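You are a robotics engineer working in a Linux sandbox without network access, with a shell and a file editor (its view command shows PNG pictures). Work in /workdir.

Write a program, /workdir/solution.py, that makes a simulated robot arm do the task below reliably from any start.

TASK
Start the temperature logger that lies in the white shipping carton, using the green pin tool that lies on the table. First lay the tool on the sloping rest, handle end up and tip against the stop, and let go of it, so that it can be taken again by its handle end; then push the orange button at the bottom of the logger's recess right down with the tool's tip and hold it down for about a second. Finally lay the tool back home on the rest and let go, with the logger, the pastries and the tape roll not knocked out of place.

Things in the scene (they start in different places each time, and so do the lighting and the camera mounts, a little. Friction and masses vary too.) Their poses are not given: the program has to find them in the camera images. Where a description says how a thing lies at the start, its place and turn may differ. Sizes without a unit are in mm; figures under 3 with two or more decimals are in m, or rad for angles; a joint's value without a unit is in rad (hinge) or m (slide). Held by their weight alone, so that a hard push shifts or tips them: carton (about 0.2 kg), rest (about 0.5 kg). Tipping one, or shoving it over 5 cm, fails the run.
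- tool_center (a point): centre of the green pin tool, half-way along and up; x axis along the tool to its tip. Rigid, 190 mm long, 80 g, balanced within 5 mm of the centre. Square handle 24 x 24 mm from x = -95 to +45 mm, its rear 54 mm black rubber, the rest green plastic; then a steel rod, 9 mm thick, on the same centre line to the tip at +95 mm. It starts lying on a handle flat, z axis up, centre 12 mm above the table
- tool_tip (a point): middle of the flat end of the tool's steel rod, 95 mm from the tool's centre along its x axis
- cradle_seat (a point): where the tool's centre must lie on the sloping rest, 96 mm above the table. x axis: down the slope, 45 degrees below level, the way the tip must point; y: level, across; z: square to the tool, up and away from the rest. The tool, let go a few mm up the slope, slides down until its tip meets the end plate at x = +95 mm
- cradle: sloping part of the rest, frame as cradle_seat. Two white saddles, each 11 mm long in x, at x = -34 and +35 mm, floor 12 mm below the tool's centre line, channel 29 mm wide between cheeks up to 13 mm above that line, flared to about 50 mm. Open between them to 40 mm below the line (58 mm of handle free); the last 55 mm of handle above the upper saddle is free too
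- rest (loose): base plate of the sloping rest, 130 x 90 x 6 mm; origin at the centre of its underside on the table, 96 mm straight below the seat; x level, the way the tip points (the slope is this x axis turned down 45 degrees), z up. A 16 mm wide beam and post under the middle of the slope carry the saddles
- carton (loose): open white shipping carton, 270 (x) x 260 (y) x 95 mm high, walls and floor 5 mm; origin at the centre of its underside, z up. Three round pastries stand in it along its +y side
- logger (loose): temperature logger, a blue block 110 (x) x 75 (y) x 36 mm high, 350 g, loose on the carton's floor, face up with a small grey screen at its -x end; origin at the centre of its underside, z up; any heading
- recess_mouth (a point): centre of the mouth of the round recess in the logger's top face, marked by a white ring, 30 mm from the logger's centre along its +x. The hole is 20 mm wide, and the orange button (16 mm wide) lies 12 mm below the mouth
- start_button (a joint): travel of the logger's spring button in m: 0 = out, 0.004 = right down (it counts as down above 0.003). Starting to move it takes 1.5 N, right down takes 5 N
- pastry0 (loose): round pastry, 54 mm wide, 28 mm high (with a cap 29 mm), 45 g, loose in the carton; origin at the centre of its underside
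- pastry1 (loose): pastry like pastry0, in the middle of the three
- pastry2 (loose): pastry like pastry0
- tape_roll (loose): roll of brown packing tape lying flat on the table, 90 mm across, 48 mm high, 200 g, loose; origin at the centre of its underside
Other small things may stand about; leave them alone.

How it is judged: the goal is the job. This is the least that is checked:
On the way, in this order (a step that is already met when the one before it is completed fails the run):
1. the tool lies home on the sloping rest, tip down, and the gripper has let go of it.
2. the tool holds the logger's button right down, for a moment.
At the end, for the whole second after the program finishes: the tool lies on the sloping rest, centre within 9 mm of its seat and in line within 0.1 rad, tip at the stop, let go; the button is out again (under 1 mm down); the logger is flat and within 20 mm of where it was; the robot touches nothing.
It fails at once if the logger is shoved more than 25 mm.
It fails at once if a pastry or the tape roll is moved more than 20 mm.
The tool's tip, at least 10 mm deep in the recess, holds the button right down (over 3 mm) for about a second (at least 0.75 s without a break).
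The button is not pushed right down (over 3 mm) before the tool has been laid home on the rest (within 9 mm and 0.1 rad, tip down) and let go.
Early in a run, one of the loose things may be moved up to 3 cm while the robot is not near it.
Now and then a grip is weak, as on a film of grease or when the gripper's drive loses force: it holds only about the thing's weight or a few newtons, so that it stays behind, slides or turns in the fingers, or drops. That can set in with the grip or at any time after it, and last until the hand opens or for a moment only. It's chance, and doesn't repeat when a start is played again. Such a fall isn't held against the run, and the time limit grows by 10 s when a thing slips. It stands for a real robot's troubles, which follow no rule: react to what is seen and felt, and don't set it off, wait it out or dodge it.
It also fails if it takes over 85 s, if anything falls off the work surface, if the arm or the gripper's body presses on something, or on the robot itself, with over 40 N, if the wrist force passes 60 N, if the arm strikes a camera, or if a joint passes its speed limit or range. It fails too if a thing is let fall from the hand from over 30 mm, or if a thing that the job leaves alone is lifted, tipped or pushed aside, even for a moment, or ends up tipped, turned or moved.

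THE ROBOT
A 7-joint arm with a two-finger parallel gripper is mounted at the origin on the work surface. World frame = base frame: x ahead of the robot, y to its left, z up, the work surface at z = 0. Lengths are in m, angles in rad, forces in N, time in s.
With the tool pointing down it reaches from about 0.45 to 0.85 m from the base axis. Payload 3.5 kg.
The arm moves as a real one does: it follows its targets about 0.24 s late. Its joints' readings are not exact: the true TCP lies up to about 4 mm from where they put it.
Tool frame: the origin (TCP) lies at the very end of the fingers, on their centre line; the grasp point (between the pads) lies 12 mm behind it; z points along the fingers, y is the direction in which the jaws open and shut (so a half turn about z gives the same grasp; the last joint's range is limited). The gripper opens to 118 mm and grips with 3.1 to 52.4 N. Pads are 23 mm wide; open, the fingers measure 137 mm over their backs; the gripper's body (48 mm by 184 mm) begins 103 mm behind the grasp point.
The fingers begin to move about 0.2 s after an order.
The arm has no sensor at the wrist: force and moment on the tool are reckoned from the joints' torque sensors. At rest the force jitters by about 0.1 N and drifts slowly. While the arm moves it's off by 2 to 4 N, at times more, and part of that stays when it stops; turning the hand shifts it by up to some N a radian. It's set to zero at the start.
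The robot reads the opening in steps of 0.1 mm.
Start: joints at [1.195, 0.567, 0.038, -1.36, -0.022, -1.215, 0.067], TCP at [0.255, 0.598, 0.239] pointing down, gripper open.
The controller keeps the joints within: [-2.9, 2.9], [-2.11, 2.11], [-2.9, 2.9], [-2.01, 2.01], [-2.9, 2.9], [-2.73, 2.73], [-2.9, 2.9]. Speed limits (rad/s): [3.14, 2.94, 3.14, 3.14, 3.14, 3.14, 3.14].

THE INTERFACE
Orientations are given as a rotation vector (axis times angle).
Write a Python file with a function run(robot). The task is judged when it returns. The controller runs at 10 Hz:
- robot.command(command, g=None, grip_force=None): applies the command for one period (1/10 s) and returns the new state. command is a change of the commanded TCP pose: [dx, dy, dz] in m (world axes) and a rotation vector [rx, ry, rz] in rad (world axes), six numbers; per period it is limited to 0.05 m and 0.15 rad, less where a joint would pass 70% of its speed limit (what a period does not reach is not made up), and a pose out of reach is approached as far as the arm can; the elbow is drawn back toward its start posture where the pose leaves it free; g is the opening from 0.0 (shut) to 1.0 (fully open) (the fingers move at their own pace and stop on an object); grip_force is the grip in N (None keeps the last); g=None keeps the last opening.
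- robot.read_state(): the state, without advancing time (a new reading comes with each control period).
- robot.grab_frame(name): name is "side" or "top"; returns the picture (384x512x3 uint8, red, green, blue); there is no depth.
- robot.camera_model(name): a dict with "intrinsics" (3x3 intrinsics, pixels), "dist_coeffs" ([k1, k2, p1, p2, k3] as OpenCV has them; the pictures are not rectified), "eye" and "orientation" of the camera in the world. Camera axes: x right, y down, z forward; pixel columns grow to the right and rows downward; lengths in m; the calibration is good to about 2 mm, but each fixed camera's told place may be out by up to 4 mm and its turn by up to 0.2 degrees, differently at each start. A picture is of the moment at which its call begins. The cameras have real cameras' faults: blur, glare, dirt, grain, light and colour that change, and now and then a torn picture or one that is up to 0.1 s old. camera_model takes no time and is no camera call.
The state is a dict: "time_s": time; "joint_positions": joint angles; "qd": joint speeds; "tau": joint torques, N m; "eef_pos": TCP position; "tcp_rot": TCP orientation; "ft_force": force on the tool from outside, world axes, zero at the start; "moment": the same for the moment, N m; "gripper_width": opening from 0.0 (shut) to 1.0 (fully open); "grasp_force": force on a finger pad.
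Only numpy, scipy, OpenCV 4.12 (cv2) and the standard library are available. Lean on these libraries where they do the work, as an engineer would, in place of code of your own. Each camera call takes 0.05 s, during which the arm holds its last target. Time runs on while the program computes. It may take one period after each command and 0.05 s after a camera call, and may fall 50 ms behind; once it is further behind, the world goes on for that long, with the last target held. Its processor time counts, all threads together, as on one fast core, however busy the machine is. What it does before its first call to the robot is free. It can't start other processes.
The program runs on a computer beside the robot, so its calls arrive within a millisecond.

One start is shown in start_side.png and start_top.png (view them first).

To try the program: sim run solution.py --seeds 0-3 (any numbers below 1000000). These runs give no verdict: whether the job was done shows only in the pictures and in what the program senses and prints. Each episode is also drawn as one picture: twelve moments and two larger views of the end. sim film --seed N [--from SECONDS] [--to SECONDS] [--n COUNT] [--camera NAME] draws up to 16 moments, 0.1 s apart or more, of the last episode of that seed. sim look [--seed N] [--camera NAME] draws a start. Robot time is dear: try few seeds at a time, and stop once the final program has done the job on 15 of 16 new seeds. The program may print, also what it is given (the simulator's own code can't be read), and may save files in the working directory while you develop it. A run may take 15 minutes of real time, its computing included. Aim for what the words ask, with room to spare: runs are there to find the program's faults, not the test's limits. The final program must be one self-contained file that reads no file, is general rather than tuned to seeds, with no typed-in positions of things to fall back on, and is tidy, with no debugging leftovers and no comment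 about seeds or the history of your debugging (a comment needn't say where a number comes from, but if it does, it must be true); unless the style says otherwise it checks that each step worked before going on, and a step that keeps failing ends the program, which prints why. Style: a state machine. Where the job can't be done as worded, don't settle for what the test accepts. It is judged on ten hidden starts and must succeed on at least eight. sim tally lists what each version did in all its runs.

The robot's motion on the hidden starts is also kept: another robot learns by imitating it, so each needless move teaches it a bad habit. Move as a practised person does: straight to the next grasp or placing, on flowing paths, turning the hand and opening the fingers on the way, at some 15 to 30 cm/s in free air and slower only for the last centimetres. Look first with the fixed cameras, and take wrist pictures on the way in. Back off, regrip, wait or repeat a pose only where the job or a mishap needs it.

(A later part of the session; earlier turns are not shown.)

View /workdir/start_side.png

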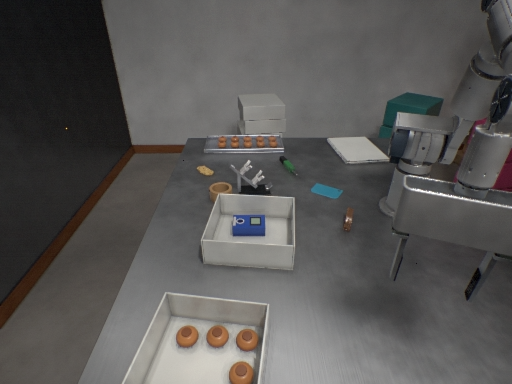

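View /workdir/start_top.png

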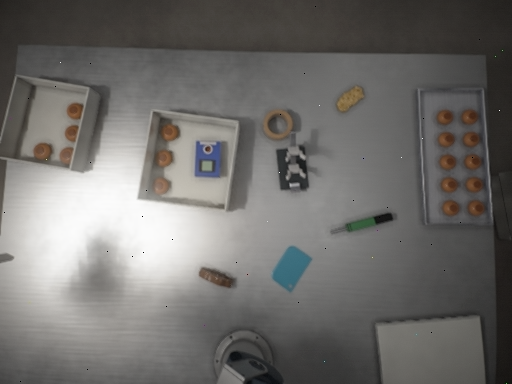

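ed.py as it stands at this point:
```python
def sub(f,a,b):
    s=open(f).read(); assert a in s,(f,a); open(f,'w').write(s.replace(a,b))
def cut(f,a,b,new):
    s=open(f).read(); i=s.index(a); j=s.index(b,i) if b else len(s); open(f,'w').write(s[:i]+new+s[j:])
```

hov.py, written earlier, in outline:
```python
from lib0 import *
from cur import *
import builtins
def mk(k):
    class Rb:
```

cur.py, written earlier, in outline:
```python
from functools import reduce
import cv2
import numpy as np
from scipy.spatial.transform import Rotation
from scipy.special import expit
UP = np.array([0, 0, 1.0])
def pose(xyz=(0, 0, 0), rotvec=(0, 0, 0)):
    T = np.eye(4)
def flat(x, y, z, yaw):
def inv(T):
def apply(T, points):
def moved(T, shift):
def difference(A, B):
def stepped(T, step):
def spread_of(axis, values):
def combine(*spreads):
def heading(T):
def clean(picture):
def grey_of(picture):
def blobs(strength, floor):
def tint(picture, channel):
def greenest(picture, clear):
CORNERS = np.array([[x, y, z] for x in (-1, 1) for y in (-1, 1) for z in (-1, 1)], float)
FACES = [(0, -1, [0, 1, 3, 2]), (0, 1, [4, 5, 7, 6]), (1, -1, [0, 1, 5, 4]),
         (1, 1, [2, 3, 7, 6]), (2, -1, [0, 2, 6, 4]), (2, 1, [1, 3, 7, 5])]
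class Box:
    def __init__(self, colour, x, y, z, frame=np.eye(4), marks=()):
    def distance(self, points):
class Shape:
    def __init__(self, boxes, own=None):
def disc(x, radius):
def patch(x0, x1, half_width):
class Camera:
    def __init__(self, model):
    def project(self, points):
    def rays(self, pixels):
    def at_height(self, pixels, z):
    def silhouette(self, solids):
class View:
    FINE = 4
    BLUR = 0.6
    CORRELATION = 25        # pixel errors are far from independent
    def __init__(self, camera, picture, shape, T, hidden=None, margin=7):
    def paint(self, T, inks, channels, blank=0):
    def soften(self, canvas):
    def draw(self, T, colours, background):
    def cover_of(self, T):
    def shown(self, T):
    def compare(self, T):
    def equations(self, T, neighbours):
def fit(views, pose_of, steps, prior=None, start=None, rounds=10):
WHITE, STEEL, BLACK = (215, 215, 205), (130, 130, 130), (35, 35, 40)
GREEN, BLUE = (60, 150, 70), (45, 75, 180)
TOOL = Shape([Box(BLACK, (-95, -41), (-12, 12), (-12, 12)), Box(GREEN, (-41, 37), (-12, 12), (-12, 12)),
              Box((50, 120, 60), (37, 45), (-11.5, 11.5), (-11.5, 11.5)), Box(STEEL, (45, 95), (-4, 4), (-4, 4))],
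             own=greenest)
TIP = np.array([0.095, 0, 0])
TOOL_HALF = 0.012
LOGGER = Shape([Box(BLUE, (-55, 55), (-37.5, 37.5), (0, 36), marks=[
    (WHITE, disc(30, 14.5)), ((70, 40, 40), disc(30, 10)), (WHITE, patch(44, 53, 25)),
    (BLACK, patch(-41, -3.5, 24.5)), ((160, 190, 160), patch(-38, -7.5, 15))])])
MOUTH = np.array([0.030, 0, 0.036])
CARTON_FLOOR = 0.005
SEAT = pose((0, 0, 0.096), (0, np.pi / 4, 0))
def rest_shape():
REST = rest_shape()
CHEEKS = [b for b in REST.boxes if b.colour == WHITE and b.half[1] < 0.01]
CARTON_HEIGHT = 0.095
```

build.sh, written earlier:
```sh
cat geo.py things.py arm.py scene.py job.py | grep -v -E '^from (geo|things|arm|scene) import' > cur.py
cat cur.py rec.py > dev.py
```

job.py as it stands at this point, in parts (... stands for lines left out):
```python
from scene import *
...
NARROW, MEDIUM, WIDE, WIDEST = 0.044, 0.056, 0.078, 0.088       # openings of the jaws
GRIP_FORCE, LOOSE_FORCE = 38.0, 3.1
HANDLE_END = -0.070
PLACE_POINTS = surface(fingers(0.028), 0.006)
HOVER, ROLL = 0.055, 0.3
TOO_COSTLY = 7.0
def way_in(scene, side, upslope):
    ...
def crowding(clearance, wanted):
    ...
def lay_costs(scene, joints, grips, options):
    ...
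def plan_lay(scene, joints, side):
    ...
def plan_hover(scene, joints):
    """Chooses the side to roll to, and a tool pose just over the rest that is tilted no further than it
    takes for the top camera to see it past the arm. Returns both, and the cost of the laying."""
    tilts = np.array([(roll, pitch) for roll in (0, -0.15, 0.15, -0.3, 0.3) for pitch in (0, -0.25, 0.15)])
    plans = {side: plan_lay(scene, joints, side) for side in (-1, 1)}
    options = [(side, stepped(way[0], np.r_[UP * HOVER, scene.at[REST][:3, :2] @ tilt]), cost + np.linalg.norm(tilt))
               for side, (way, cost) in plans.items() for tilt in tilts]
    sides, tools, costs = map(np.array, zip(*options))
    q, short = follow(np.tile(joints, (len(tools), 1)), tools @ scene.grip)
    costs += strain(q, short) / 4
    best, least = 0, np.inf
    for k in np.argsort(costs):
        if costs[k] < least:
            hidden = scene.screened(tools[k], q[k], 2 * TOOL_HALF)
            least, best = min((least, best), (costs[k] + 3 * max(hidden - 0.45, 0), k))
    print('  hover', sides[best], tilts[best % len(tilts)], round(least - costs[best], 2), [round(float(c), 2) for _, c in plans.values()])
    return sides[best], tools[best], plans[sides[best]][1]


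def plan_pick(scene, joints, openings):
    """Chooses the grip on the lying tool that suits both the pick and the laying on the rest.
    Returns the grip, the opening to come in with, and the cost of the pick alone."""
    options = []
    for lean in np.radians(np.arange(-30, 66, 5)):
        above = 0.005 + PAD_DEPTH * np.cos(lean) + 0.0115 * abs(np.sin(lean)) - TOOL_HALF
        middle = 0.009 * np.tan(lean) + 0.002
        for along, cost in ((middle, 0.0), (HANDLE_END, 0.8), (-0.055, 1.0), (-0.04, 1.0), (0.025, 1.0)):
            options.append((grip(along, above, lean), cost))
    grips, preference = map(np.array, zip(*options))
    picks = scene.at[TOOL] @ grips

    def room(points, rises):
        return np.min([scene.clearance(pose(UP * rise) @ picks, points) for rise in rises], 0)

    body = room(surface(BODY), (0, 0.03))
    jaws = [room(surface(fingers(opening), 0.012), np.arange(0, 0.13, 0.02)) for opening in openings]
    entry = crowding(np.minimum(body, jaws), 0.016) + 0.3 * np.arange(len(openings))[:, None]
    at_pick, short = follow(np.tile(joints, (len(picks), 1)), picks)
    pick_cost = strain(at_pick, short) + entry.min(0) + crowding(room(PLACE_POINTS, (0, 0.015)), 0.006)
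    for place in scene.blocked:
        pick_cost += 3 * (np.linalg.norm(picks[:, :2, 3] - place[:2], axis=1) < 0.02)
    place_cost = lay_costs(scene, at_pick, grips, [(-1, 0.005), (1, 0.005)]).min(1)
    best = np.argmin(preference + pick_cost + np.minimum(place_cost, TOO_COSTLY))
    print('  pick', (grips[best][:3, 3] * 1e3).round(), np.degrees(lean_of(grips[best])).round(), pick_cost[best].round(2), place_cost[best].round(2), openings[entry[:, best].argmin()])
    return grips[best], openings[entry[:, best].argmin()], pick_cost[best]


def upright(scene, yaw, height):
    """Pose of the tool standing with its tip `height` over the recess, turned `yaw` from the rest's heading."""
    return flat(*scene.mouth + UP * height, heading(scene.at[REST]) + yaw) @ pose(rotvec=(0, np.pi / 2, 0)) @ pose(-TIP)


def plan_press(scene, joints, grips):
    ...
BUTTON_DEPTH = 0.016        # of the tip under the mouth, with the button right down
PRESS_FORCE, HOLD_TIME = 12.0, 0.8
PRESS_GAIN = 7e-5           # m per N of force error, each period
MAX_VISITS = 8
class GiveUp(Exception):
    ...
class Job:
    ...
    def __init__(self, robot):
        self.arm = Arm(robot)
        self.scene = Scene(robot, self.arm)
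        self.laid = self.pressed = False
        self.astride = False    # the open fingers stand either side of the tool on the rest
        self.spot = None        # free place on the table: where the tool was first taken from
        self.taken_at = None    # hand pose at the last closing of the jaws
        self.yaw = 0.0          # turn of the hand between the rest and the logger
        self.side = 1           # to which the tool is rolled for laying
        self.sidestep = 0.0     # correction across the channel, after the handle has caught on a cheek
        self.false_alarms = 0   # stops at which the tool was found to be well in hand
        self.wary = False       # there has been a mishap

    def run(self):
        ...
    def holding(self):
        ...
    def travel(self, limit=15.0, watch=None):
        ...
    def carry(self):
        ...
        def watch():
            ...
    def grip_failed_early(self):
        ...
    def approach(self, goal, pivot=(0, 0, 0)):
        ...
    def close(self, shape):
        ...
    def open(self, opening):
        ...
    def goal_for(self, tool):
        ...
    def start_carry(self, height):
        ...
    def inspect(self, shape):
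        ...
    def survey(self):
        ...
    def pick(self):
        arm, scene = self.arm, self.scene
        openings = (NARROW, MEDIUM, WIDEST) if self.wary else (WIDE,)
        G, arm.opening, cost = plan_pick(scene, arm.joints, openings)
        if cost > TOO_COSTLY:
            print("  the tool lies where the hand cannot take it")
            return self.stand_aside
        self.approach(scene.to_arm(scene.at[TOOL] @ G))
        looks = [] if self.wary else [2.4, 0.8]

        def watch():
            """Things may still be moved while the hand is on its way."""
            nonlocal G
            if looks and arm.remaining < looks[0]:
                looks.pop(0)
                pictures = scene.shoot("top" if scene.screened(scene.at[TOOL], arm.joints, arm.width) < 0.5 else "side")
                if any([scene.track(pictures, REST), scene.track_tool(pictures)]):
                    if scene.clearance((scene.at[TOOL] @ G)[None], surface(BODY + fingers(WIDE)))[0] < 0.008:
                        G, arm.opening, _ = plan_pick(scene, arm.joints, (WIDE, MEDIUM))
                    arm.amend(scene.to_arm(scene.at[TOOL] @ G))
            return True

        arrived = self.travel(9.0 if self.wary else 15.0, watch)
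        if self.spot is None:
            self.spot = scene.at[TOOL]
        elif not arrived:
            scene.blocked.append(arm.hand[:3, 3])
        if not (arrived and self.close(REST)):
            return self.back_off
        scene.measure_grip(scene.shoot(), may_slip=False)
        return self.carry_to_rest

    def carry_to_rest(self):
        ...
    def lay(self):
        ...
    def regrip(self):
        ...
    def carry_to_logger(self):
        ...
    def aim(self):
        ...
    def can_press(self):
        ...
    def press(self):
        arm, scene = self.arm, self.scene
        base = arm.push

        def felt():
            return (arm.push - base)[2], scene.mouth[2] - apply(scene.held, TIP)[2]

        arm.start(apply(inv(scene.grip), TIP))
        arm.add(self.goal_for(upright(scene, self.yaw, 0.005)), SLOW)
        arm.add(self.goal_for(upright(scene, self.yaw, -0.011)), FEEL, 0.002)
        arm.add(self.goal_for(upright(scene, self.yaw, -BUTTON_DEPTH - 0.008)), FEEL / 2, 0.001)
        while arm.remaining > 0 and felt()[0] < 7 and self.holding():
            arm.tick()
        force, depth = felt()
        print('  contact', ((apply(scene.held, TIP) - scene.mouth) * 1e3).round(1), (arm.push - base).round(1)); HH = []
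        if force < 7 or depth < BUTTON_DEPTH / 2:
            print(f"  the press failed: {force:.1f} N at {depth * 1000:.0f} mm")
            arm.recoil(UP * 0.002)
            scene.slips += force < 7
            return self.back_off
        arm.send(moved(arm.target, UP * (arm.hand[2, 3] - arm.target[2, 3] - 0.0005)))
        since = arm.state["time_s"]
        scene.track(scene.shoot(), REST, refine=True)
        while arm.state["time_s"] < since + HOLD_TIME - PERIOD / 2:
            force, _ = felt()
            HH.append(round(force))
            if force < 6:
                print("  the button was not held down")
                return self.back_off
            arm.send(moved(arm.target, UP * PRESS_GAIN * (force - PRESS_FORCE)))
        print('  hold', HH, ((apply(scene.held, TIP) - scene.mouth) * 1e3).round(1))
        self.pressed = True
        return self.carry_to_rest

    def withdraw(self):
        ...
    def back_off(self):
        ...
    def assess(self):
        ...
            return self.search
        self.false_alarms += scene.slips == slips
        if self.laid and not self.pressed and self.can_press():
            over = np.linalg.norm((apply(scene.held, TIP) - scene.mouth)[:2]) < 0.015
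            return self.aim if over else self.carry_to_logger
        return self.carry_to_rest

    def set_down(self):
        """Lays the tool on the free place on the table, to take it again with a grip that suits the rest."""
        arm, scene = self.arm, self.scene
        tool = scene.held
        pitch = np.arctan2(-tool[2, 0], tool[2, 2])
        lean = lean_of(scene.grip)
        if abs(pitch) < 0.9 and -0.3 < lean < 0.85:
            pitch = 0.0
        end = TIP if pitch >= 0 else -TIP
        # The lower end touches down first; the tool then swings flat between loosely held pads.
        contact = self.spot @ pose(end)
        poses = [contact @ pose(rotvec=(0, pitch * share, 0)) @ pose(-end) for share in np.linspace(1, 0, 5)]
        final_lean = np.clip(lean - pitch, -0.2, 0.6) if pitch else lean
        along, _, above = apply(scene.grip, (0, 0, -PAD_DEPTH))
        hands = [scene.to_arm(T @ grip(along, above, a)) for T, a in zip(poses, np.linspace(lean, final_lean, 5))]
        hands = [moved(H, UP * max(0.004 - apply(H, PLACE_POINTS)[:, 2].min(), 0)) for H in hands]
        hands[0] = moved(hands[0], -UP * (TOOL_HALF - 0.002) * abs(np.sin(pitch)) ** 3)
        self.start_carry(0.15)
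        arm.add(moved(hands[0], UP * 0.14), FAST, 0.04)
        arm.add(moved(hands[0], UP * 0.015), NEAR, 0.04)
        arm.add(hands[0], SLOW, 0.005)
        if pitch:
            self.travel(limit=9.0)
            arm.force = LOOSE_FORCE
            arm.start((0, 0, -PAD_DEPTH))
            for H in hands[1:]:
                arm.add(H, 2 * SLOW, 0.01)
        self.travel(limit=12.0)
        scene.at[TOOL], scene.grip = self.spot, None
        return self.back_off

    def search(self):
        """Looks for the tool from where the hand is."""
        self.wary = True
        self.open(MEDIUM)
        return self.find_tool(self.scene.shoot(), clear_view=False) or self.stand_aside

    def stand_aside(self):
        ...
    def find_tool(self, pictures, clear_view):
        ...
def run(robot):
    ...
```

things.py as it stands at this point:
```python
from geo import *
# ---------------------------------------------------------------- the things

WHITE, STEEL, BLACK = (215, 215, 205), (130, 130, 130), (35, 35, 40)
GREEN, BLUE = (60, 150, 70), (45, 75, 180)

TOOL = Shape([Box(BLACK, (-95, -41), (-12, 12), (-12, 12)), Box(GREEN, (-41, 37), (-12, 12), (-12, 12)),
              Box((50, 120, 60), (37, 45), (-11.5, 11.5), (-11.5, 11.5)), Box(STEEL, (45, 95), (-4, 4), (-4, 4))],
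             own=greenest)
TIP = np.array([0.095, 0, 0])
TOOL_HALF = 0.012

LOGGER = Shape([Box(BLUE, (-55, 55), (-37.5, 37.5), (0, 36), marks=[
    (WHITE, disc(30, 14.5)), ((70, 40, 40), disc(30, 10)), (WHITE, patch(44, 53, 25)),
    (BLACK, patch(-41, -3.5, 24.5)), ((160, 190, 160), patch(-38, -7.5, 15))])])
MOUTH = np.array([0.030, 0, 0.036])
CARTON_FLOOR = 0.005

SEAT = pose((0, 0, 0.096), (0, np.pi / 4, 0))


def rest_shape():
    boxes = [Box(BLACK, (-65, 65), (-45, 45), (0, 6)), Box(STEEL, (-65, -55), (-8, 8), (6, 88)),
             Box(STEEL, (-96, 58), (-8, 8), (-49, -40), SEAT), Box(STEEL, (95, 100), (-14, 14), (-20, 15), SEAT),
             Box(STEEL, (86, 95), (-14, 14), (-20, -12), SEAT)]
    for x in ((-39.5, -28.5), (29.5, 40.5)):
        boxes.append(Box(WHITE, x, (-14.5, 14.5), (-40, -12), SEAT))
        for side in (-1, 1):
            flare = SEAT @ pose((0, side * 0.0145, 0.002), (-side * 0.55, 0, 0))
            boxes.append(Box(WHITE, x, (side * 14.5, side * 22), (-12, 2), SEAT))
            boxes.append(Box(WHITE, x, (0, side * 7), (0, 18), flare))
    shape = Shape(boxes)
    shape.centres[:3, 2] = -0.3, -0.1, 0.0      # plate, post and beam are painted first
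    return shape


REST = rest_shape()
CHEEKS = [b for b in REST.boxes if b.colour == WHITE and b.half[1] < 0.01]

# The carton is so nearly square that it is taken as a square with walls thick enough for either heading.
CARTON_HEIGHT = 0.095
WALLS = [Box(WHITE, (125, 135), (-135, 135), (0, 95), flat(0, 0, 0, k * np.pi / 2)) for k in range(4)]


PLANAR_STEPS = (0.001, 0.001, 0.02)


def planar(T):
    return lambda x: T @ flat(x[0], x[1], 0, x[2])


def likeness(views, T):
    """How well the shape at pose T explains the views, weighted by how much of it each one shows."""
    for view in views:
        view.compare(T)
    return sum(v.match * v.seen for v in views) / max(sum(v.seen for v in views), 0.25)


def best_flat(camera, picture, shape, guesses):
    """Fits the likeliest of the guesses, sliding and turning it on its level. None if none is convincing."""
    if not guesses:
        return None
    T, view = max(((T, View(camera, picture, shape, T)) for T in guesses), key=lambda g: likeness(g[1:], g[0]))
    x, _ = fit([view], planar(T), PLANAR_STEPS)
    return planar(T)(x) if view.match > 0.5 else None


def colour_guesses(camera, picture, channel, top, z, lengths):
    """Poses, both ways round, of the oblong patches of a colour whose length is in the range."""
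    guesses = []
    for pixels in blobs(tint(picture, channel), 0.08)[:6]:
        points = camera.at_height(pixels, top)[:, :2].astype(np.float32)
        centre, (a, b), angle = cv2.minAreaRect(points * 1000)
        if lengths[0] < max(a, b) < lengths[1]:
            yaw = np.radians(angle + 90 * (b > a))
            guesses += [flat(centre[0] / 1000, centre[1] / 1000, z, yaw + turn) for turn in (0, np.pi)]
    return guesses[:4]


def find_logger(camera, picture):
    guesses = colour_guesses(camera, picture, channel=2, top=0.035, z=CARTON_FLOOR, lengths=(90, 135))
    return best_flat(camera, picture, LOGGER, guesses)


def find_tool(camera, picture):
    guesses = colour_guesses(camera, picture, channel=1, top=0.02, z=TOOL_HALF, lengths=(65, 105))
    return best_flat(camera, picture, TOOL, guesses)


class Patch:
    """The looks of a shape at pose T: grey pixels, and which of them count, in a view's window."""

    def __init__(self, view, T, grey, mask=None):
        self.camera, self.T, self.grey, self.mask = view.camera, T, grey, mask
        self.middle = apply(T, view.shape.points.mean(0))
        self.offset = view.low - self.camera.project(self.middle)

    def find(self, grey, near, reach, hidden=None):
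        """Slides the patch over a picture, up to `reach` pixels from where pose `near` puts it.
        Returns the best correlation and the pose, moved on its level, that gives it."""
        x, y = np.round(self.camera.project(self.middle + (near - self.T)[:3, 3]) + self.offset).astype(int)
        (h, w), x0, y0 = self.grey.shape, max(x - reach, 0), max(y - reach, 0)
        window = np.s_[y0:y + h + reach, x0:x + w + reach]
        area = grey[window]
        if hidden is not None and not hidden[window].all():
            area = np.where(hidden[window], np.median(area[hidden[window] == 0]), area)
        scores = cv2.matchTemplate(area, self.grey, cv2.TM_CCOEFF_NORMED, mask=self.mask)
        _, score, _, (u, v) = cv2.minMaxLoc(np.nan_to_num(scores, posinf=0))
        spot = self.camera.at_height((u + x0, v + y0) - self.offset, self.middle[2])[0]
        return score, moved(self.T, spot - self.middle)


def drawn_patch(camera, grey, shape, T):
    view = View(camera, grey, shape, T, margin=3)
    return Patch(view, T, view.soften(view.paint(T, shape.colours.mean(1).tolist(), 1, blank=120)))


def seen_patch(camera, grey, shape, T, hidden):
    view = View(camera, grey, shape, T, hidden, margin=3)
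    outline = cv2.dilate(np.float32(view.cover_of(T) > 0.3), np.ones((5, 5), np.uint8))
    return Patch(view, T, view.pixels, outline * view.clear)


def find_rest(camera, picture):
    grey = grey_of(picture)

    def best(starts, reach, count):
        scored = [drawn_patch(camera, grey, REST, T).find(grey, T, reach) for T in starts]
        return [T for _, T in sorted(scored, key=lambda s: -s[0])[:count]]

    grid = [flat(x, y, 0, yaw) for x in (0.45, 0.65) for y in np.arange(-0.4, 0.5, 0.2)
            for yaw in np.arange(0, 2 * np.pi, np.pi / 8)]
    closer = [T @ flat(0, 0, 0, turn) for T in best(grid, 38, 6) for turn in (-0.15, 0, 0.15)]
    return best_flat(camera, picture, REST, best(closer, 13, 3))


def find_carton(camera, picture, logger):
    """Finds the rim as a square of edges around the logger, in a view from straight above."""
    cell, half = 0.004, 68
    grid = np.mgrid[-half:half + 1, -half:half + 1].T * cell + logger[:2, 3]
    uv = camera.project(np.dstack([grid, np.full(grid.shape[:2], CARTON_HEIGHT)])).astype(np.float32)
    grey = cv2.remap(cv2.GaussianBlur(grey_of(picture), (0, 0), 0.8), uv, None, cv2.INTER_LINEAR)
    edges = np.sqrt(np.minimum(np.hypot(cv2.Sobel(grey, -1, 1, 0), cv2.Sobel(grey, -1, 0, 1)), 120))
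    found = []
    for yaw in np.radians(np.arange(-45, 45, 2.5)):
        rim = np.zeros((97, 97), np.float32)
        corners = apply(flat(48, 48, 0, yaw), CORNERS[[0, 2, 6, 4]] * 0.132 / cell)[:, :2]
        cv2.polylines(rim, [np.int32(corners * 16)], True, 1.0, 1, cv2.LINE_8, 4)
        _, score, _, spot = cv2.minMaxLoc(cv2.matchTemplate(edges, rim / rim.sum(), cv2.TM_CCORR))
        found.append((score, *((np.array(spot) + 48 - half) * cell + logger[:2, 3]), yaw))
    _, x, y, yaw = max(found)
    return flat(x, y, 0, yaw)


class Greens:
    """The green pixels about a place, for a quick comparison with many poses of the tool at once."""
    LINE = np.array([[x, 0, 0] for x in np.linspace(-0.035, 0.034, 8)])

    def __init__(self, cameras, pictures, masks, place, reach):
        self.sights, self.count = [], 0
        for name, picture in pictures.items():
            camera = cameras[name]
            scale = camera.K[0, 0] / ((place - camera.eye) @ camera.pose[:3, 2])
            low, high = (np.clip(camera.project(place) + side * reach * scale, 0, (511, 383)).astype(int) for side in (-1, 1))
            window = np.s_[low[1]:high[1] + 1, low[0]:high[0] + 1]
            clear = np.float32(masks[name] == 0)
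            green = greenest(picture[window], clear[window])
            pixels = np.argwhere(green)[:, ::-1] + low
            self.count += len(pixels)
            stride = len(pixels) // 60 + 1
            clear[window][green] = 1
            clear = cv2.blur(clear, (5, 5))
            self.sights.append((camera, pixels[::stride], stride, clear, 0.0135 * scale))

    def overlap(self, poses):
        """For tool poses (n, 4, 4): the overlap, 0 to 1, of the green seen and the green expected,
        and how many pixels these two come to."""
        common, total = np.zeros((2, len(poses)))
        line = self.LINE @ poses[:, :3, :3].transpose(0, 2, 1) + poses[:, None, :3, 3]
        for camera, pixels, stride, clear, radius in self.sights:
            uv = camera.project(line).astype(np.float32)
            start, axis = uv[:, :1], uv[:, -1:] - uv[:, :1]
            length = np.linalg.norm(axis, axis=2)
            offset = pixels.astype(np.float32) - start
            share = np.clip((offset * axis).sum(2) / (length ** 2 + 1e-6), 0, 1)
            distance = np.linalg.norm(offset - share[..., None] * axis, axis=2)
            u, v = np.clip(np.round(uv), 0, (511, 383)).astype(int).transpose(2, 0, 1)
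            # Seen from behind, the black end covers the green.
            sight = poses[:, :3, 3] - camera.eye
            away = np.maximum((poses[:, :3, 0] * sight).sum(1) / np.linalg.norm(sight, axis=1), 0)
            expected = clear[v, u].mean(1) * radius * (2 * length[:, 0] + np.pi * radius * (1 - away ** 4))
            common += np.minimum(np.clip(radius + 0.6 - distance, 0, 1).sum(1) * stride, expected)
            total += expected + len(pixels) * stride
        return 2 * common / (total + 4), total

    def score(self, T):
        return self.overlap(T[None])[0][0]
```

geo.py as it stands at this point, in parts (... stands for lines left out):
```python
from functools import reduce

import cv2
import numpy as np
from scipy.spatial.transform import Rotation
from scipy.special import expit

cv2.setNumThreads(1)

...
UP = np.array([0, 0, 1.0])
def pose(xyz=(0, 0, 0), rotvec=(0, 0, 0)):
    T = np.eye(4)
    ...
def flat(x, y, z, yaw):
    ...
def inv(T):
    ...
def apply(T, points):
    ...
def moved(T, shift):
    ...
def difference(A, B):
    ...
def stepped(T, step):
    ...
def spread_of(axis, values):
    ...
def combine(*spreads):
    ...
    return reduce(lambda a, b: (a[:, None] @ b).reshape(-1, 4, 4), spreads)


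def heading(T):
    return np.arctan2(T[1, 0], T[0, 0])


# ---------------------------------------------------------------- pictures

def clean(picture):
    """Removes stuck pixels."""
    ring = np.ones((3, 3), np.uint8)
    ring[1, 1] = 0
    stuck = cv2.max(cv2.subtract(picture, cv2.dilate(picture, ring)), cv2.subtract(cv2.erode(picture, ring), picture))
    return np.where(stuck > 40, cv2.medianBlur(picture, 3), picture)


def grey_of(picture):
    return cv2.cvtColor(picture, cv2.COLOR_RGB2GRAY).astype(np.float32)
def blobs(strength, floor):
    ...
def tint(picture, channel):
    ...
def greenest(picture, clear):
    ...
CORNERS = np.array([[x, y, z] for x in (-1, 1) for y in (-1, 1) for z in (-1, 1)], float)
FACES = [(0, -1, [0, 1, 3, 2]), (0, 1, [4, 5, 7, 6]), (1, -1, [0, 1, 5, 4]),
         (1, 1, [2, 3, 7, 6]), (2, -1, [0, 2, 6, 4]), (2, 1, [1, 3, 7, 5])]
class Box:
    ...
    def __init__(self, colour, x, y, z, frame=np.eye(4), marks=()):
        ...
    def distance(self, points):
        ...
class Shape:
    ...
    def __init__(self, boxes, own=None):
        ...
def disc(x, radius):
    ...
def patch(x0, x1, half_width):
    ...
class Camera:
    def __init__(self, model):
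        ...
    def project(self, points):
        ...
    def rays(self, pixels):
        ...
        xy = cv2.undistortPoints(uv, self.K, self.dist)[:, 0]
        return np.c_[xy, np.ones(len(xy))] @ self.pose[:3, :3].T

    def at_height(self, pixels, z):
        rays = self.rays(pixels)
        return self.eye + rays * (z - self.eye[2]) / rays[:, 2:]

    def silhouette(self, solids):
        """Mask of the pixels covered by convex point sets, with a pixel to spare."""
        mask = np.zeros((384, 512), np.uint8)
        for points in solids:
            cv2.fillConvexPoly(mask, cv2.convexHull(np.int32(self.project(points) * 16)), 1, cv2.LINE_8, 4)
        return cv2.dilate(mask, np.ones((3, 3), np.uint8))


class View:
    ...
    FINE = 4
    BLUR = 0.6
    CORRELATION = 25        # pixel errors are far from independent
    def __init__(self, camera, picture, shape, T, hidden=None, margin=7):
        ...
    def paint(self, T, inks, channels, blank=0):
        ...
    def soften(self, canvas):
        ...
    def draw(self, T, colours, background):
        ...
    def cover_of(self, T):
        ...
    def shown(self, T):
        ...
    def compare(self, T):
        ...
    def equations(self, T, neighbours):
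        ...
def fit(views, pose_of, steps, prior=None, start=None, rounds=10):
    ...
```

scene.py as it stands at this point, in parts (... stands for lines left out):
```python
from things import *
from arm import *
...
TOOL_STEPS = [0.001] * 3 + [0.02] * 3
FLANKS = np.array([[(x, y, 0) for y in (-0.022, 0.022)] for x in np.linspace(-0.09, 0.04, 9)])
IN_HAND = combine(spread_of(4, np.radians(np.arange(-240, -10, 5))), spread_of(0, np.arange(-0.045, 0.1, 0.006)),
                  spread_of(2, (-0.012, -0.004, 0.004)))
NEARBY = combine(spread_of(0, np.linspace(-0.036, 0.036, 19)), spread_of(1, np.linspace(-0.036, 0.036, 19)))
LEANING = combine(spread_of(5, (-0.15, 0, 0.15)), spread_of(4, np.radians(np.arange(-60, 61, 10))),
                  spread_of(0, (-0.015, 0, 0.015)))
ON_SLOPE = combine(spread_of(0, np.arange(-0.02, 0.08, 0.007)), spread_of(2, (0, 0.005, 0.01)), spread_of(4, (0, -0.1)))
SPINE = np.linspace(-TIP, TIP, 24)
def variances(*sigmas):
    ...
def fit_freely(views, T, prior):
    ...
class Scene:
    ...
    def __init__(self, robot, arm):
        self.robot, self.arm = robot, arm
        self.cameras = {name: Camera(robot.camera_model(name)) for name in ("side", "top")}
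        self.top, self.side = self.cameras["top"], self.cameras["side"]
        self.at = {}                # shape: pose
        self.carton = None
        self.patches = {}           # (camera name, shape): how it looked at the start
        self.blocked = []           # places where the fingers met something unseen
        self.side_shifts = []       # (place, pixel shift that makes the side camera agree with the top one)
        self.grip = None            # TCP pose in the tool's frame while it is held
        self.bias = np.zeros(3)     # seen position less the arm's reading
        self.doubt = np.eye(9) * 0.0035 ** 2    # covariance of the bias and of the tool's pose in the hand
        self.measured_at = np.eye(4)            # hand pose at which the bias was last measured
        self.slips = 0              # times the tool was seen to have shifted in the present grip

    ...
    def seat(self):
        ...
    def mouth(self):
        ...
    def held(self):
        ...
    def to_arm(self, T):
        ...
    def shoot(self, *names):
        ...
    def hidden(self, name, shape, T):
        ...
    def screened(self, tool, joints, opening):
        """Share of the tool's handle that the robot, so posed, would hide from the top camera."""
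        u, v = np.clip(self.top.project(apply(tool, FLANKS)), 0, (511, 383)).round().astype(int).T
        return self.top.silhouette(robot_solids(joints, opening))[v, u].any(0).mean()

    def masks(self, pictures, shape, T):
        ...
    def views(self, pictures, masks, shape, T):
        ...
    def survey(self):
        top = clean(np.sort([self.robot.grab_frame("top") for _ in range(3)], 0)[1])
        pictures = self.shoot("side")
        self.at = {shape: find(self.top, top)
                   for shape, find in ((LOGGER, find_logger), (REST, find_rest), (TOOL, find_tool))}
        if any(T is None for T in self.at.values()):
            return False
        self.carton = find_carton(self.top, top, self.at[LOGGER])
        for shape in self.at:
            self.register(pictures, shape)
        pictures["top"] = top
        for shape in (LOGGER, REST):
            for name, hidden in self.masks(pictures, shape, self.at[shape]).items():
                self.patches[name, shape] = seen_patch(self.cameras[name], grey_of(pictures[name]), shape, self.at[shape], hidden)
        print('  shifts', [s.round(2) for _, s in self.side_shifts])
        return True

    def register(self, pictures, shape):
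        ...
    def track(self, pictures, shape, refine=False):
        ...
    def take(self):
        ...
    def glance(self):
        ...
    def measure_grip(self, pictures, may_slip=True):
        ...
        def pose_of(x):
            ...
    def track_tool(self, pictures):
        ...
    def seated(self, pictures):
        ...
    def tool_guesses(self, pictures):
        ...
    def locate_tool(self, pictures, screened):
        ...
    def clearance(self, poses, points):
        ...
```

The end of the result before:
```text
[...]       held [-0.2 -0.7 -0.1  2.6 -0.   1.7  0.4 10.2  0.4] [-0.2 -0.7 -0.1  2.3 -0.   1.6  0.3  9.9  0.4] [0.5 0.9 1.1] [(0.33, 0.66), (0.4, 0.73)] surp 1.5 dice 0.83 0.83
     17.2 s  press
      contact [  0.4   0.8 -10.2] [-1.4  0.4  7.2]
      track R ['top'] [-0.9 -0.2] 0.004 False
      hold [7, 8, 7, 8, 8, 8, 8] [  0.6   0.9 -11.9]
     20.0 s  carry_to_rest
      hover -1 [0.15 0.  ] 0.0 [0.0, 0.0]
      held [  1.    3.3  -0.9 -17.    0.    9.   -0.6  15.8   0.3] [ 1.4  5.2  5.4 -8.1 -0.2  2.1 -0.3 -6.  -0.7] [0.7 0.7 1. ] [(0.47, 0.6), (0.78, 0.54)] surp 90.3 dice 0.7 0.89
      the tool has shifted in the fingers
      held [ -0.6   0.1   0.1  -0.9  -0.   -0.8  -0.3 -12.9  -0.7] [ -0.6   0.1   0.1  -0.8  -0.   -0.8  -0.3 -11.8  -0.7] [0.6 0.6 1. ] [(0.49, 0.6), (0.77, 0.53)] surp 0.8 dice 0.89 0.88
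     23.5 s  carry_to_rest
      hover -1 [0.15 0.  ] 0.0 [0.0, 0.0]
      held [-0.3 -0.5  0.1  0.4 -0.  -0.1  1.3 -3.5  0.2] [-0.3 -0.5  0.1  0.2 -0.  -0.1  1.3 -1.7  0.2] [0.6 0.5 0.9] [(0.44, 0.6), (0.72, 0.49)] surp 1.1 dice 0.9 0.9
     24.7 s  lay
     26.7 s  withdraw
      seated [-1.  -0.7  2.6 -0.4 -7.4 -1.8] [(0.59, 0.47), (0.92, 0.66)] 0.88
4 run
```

```bash
cd /workdir && export OPENBLAS_NUM_THREADS=1 && python - <<'E'
from ed import *
sub('job.py','''    costs += strain(q, short) / 4
''','''    costs += strain(q, short) / 4 + 0.3 * Rotation.from_matrix(tools[:, :3, :3] @ scene.held[:3, :3].T).magnitude()
''')
sub('job.py','''                if any([scene.track(pictures, REST), scene.track_tool(pictures)]):
                    if scene.clearance((scene.at[TOOL] @ G)[None], surface(BODY + fingers(WIDE)))[0] < 0.008:
''','''                if any([scene.track(pictures, REST), scene.track_tool(pictures)]):
                    if looks or scene.clearance((scene.at[TOOL] @ G)[None], surface(BODY + fingers(WIDE)))[0] < 0.008:
''')
sub('things.py','view.match > 0.5 else','view.match > 0.3 else')
cut('things.py','    guesses = []\n    for pixels in blobs(tint(picture, channel)','def find_logger','''    guesses, strength = [], tint(picture, channel)
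    for pixels in chain.from_iterable(blobs(strength, floor)[:6] for floor in (0.08, 0.03)):
        points = camera.at_height(pixels, top)[:, :2].astype(np.float32)
        centre, (a, b), angle = cv2.minAreaRect(points * 1000)
        if lengths[0] < max(a, b) < lengths[1]:
            yaw = np.radians(angle + 90 * (b > a))
            guesses += [flat(centre[0] / 1000, centre[1] / 1000, z, yaw + turn) for turn in (0, np.pi)]
    return guesses[:8]


''')
sub('geo.py','from functools import reduce\n','from functools import reduce\nfrom itertools import chain\n')
cut('job.py','''        since = arm.state["time_s"]''','        self.pressed = True','''        since, forces = arm.state["time_s"], []
        scene.track(scene.shoot(), REST, refine=True)
        while len(forces) < 3 or arm.state["time_s"] < since + HOLD_TIME - PERIOD / 2:
            forces.append(felt()[0])
            arm.send(moved(arm.target, UP * PRESS_GAIN * (forces[-1] - PRESS_FORCE)))
        print('  hold', np.round(forces), ((apply(scene.held, TIP) - scene.mouth) * 1e3).round(1))
        if min(forces) < 6 or np.mean(forces) < 8:
            print("  the button was not held down firmly")
            scene.slips += 1
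            return self.back_off
''')
sub('job.py','12.0, 0.8','14.0, 0.8')
sub('job.py','; HH = []','')
E
sh build.sh; cat > mc.py <<'E'
from hov import *
import cur
rng=np.random.default_rng(0);sc=mk(0);sc.carton=flat(.55,.3,0,0);sc.at[LOGGER]=flat(.55,.3,0,0)
P=print;out=[];cur.print=lambda *a:out.append(a)
print(np.array([[*R[k][0][:2,3],np.degrees(heading(R[k][0]))%360,*R[k][1][:2,3],np.linalg.norm(R[k][0][:2,3]-R[k][1][:2,3])] for k in range(20)]).T*[[100],[100],[1],[100],[100],[100]])
res=[]
while len(res)<250:
    r=flat(rng.uniform(.38,.68),rng.uniform(-.22,0),0,np.radians(rng.uniform(165,195)));t=flat(rng.uniform(.37,.64),rng.uniform(-.44,-.21),.012,np.radians(rng.uniform(95,210)))
    sc.at[REST],sc.at[TOOL]=r,t
    if np.linalg.norm(r[:2,3]-t[:2,3])<.15 or not .42<np.hypot(*r[:2,3]) or np.hypot(*t[:2,3])>.74:continue
    plan_pick(sc,q0,(WIDE,MEDIUM));res.append((*r[:2,3]*100,*t[:2,3]*100,np.degrees(heading(t))%360,*out[-1][2:5]))
res=np.array(res);print((res[:,6]>3).mean(),(res[:,7]>3).mean(),(res[:,7]>7).mean());print(res[(res[:,6]>3)|(res[:,7]>3)])
E
python mc.py; python - <<'E'
from hov import *
import time
for k in range(20):
    d=load(k);cam=Camera(d['top_m']);im=clean(np.sort(d['top'][:3],0)[1]);t=time.time()
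    print(max(np.abs(difference(f(cam,im),R[k][j])[:3]).max() for j,f in((0,find_tool),(2,find_logger))).round(4),end=' ')
print(time.time()-t)
E
```

```text
[[ 62.3  56.9  52.2  61.7  55.1  48.8  48.8  54.7  51.4  47.4  55.   38.4  57.2  50.   45.1  53.3  56.9  50.3  47.1  63.1]
 [-23.4 -32.4 -22.5 -27.8 -34.1 -39.8 -24.  -30.2 -26.3 -37.7 -26.4 -40.1 -39.5 -41.  -27.7 -33.7 -23.4 -28.2 -42.8 -24.3]
 [204.3  98.9 169.2 169.1 187.7 185.  186.1 205.7 123.  133.4 171.4 158.2 185.9 157.2 195.4 163.5 148.2 105.2 143.8 202.9]
 [ 44.8  41.9  60.9  55.9  58.   48.1  48.4  39.3  66.3  61.2  46.   54.6  64.3  54.1  40.8  62.1  66.3  50.2  40.2  50.1]
 [-16.4  -8.5  -8.1  -9.1  -1.   -5.5  -5.  -16.5  -8.6  -2.2 -16.6  -3.7 -17.1  -9.7 -14.1  -0.8 -15.7  -5.6 -21.4 -13.6]
 [ 18.9  28.2  16.8  19.6  33.2  34.3  19.   20.6  23.1  38.   13.3  39.9  23.4  31.6  14.3  34.   12.2  22.6  22.5  16.8]]
0.0 0.064 0.056
[[ 42.5  -0.6  59.2 -33.  121.7  30.    0.   92.2]
 [ 43.3 -13.5  56.6 -42.  140.4 -15.    0.  803.9]
 [ 42.1 -15.1  61.3 -36.1 122.5  20.    0.   65.4]
 [ 45.   -5.5  56.6 -42.1 135.6 -15.    0.  844.4]
 [ 46.4  -5.9  61.3 -33.7 141.8 -15.    0.  803.2]
 [ 45.4  -5.   59.8 -40.9 181.  -20.    0.  881.4]
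 [ 43.2  -3.9  62.4 -29.5 120.9  30.    0.   84. ]
 [ 46.   -1.3  57.8 -43.5 122.2 -20.    0.  442.7]
 [ 48.2  -3.9  62.6 -36.8 182.  -20.    0.  746. ]
 [ 43.1 -11.1  59.5 -33.2 158.8 -15.    0.  910. ]
 [ 47.8  -9.2  63.9 -29.  148.1 -15.    0.  518.3]
 [ 43.   -4.4  62.6 -35.6 144.2 -15.    0.  956.2]
 [ 47.1  -1.9  61.2 -40.5 129.  -20.    0.  481.2]
 [ 41.6 -13.7  54.6 -36.3 123.6  50.    0.9   4.2]
 [ 48.1  -1.3  60.5 -41.7  99.5  20.    0.  107.2]
 [ 44.8  -7.4  53.9 -30.8 135.9  55.    0.5   3.8]]
0.0004 0.0001 0.0003 0.0002 0.0003 0.0005 0.0008 0.0002 0.0005 0.0005 0.0005 0.0004 0.0019 0.0003 0.0004 0.0004 0.0002 0.0013 0.0003 0.0008 0.1454639434814453
```

```bash
cd /workdir && export OPENBLAS_NUM_THREADS=1 && python - <<'E'
from ed import *
sub('job.py','def upright(','''def plan_set_down(scene, joints):
    """Finds a free place near the tool's first one from which it can be taken with the hand leaning well over.
    Returns the place and the hand poses that lay the held tool there. A hanging tool touches down with its
    lower end and then swings flat between loosely held pads."""
    tool, lean = scene.held, lean_of(scene.grip)
    along, _, above = apply(scene.grip, (0, 0, -PAD_DEPTH))
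    pitch = np.arctan2(-tool[2, 0], tool[2, 2])
    if abs(pitch) < 0.9 and -0.55 < lean < 0.85:
        way = [scene.grip]
    else:
        end = TIP * np.sign(pitch)
        steps = np.linspace((pitch, lean), (0, np.clip(lean - pitch, -0.2, 0.6)), 5)
        way = [pose(end, (0, p, 0)) @ pose(-end) @ grip(along, above, a) for p, a in steps]
        way[0] = moved(way[0], -UP * (TOOL_HALF - 0.002) * abs(np.sin(pitch)) ** 3)
    way = np.array([moved(H, UP * max(0.004 - TOOL_HALF - apply(H, PLACE_POINTS)[:, 2].min(), 0)) for H in way])
    changes = np.array([(x, y, turn) for x in np.arange(-0.21, 0.04, 0.03) for y in np.arange(-0.09, 0.13, 0.03)
                        for turn in (-0.5, 0, 0.5)])
    spots = np.array([moved(scene.first_place @ flat(0, 0, 0, turn), (x, y, 0)) for x, y, turn in changes])
    costs = np.linalg.norm(changes * (5, 5, 0.6), axis=1) + 200 * scene.clutter_under(spots)
    for H in (way[0], way[-1], grip(HANDLE_END, 0.008, np.radians(55))):
        costs += strain(*follow(np.tile(joints, (len(spots), 1)), spots @ H))
        costs += crowding(scene.clearance(spots @ H, surface(BODY + fingers(MEDIUM), 0.015)), 0.02)
    spot = spots[costs.argmin()]
    print('  spot', changes[costs.argmin()].round(2), costs.min().round(2))
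    return spot, [scene.to_arm(spot @ H) for H in way]


def upright(''')
cut('job.py','    def set_down','    def search','''    def set_down(self):
        """Lays the tool on the table, to take it again with a grip that suits the rest."""
        arm, scene = self.arm, self.scene
        spot, (touch, *swing) = plan_set_down(scene, arm.joints)
        self.start_carry(0.15)
        arm.add(moved(touch, UP * 0.14), FAST, 0.04)
        arm.add(moved(touch, UP * 0.02), NEAR, 0.04)
        arm.add(touch, SLOW, 0.005)
        if not self.travel(limit=9.0) and (not self.holding() or arm.hand[2, 3] > touch[2, 3] + 0.025):
            return self.back_off
        arm.start((0, 0, -PAD_DEPTH))
        for H in swing:
            arm.force = LOOSE_FORCE
            arm.add(H, 2 * SLOW, 0.01)
        self.travel(limit=12.0)
        scene.at[TOOL], scene.grip = spot, None
        return self.back_off

''')
sub('job.py','''        if self.spot is None:
            self.spot = scene.at[TOOL]
        elif not arrived:
''','''        if not arrived:
''')
sub('job.py',"        self.spot = None        # free place on the table: where the tool was first taken from\n","")
sub('job.py','options.append((grip(along, above, lean), cost))','options.append((grip(along, above, lean), cost + 0.05 * abs(lean - 0.3)))')
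sub('scene.py','''        pictures["top"] = top
''','''        self.first_place = self.at[TOOL]
        own = self.top.silhouette([apply(self.first_place, b.corners) for b in TOOL.boxes])
        edges = cv2.morphologyEx(cv2.GaussianBlur(top, (0, 0), 1.2), cv2.MORPH_GRADIENT, np.ones((3, 3), np.uint8)).max(-1)
        self.clutter = (edges > 8 + 2 * np.median(edges)) & ~cv2.dilate(own, np.ones((11, 11), np.uint8)).astype(bool)
        pictures["top"] = top
''')
sub('scene.py','        self.carton = None\n','''        self.carton = None
        self.first_place = None     # of the tool
        self.clutter = None         # outlines of everything but the tool in the first top picture
''')
sub('scene.py','''        u, v = np.clip(self.top.project(apply(tool, FLANKS)), 0, (511, 383)).round().astype(int).T
        return self.top.silhouette(robot_solids(joints, opening))[v, u].any(0).mean()
''','''        return self.top.sample(self.top.silhouette(robot_solids(joints, opening)), apply(tool, FLANKS)).any(1).mean()

    def clutter_under(self, tools):
        """For each tool pose, the share of the table about it on which something stands."""
        return np.array([self.top.sample(self.clutter, apply(T, FOOTPRINT)).mean() for T in tools])
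''')
sub('scene.py','SPINE = ','FOOTPRINT = np.array([(x, y, 0) for x in np.arange(-0.12, 0.121, 0.006) for y in np.arange(-0.048, 0.049, 0.006)])\nSPINE = ')
sub('geo.py','    def silhouette','''    def sample(self, picture, points):
        uv = np.clip(self.project(points), 0, (WIDTH - 1, HEIGHT - 1)).round().astype(int)
        return picture[uv[..., 1], uv[..., 0]]

    def silhouette''')
sub('geo.py','np.zeros((384, 512), np.uint8)','np.zeros((HEIGHT, WIDTH), np.uint8)')
sub('geo.py','--- pictures\n\n','--- pictures\n\nWIDTH, HEIGHT = 512, 384\n\n\n')
sub('things.py','(511, 383)','(WIDTH - 1, HEIGHT - 1)')
E
sh build.sh; cat > sp.py <<'E'
from hov import *
import cur,time
ims=[]
for k in (0,1,3,4,8,12,13,15,16,19,5,18):
    d=load(k);fr=iter(list(d['top'][:3])+[d['side'][0]])
    class Rb:
        def camera_model(s,n):return d[n+'_m']
        def grab_frame(s,n):return next(fr)
        def read_state(s):return st
    e,_,Rm=kinematics(q0[None]);st=dict(time_s=0,joint_positions=q0,eef_pos=e[0,6],tcp_rot=Rotation.from_matrix(Rm[0]).as_rotvec(),gripper_width=1.)
    r=Rb();sc=Scene(r,Arm(r));sc.survey();sc.grip=grip(.005,.005,.3);H=sc.at[TOOL]@sc.grip
    q,_=follow(q0[None],H[None]);sc.arm.state=dict(st,eef_pos=H[:3,3],tcp_rot=Rotation.from_matrix(H[:3,:3]).as_rotvec())
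    t=time.time();spot,_=plan_set_down(sc,q[0]);t=time.time()-t;sc.at[TOOL]=spot;plan_pick(sc,q[0],(NARROW,));print(round(t,2))
    im=d['top'][0].copy();im[sc.clutter]=(255,255,0)
    for b in TOOL.boxes:cv2.polylines(im,[cv2.convexHull(np.int32(sc.top.project(apply(spot,b.corners))))],True,(255,0,0),1)
    ims.append(cv2.resize(im[50:300,220:480],None,fx=1.6,fy=1.6))
cv2.imwrite('a.png',np.vstack([np.hstack(ims[i:i+4]) for i in(0,4,8)])[...,::-1])
E
python sp.py | grep -v shifts | paste - - -
```

View /workdir/a.png

```text
  spot [-0.1 -0.1  0. ] 0.58	  pick [-61.   0.   2.] 50.0 0.0 0.0 0.044	0.15
  spot [ 0.   0.  -0.5] 0.3	  pick [-59.   0.   3.] 65.0 0.0 0.0 0.044	0.1
  spot [-0.1  0.1  0. ] 0.83	  pick [17.  0.  0.] 40.0 0.0 0.38 0.044	0.12
  spot [0.  0.  0.5] 0.3	  pick [17.  0.  0.] 40.0 0.0 0.25 0.044	0.11
  spot [-0.  0.  0.] 0.26	  pick [13.  0. -1.] 30.0 0.0 0.0 0.044	0.11
  spot [-0.1  0.   0. ] 0.63	  pick [ 9.  0. -3.] 20.0 0.0 0.0 0.044	0.12
  spot [-0.1  0.   0.5] 0.46	  pick [17.  0.  0.] 40.0 0.0 0.5 0.044	0.1
  spot [-0.1  0.   0.5] 0.43	  pick [15.  0. -0.] 35.0 0.0 0.0 0.044	0.11
  spot [-0.1  0.  -0.5] 0.47	  pick [11.  0. -2.] 25.0 0.0 0.0 0.044	0.13
  spot [ 0.  -0.   0.5] 0.34	  pick [-62.   0.   1.] 45.0 0.0 0.0 0.044	0.16
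  spot [0.  0.  0.5] 0.3	  pick [-60.   0.   2.] 55.0 0.0 0.0 0.044	0.11
  spot [-0.1  0.1  0.5] 0.55	  pick [-60.   0.   2.] 55.0 0.03 0.0 0.044	0.11
```

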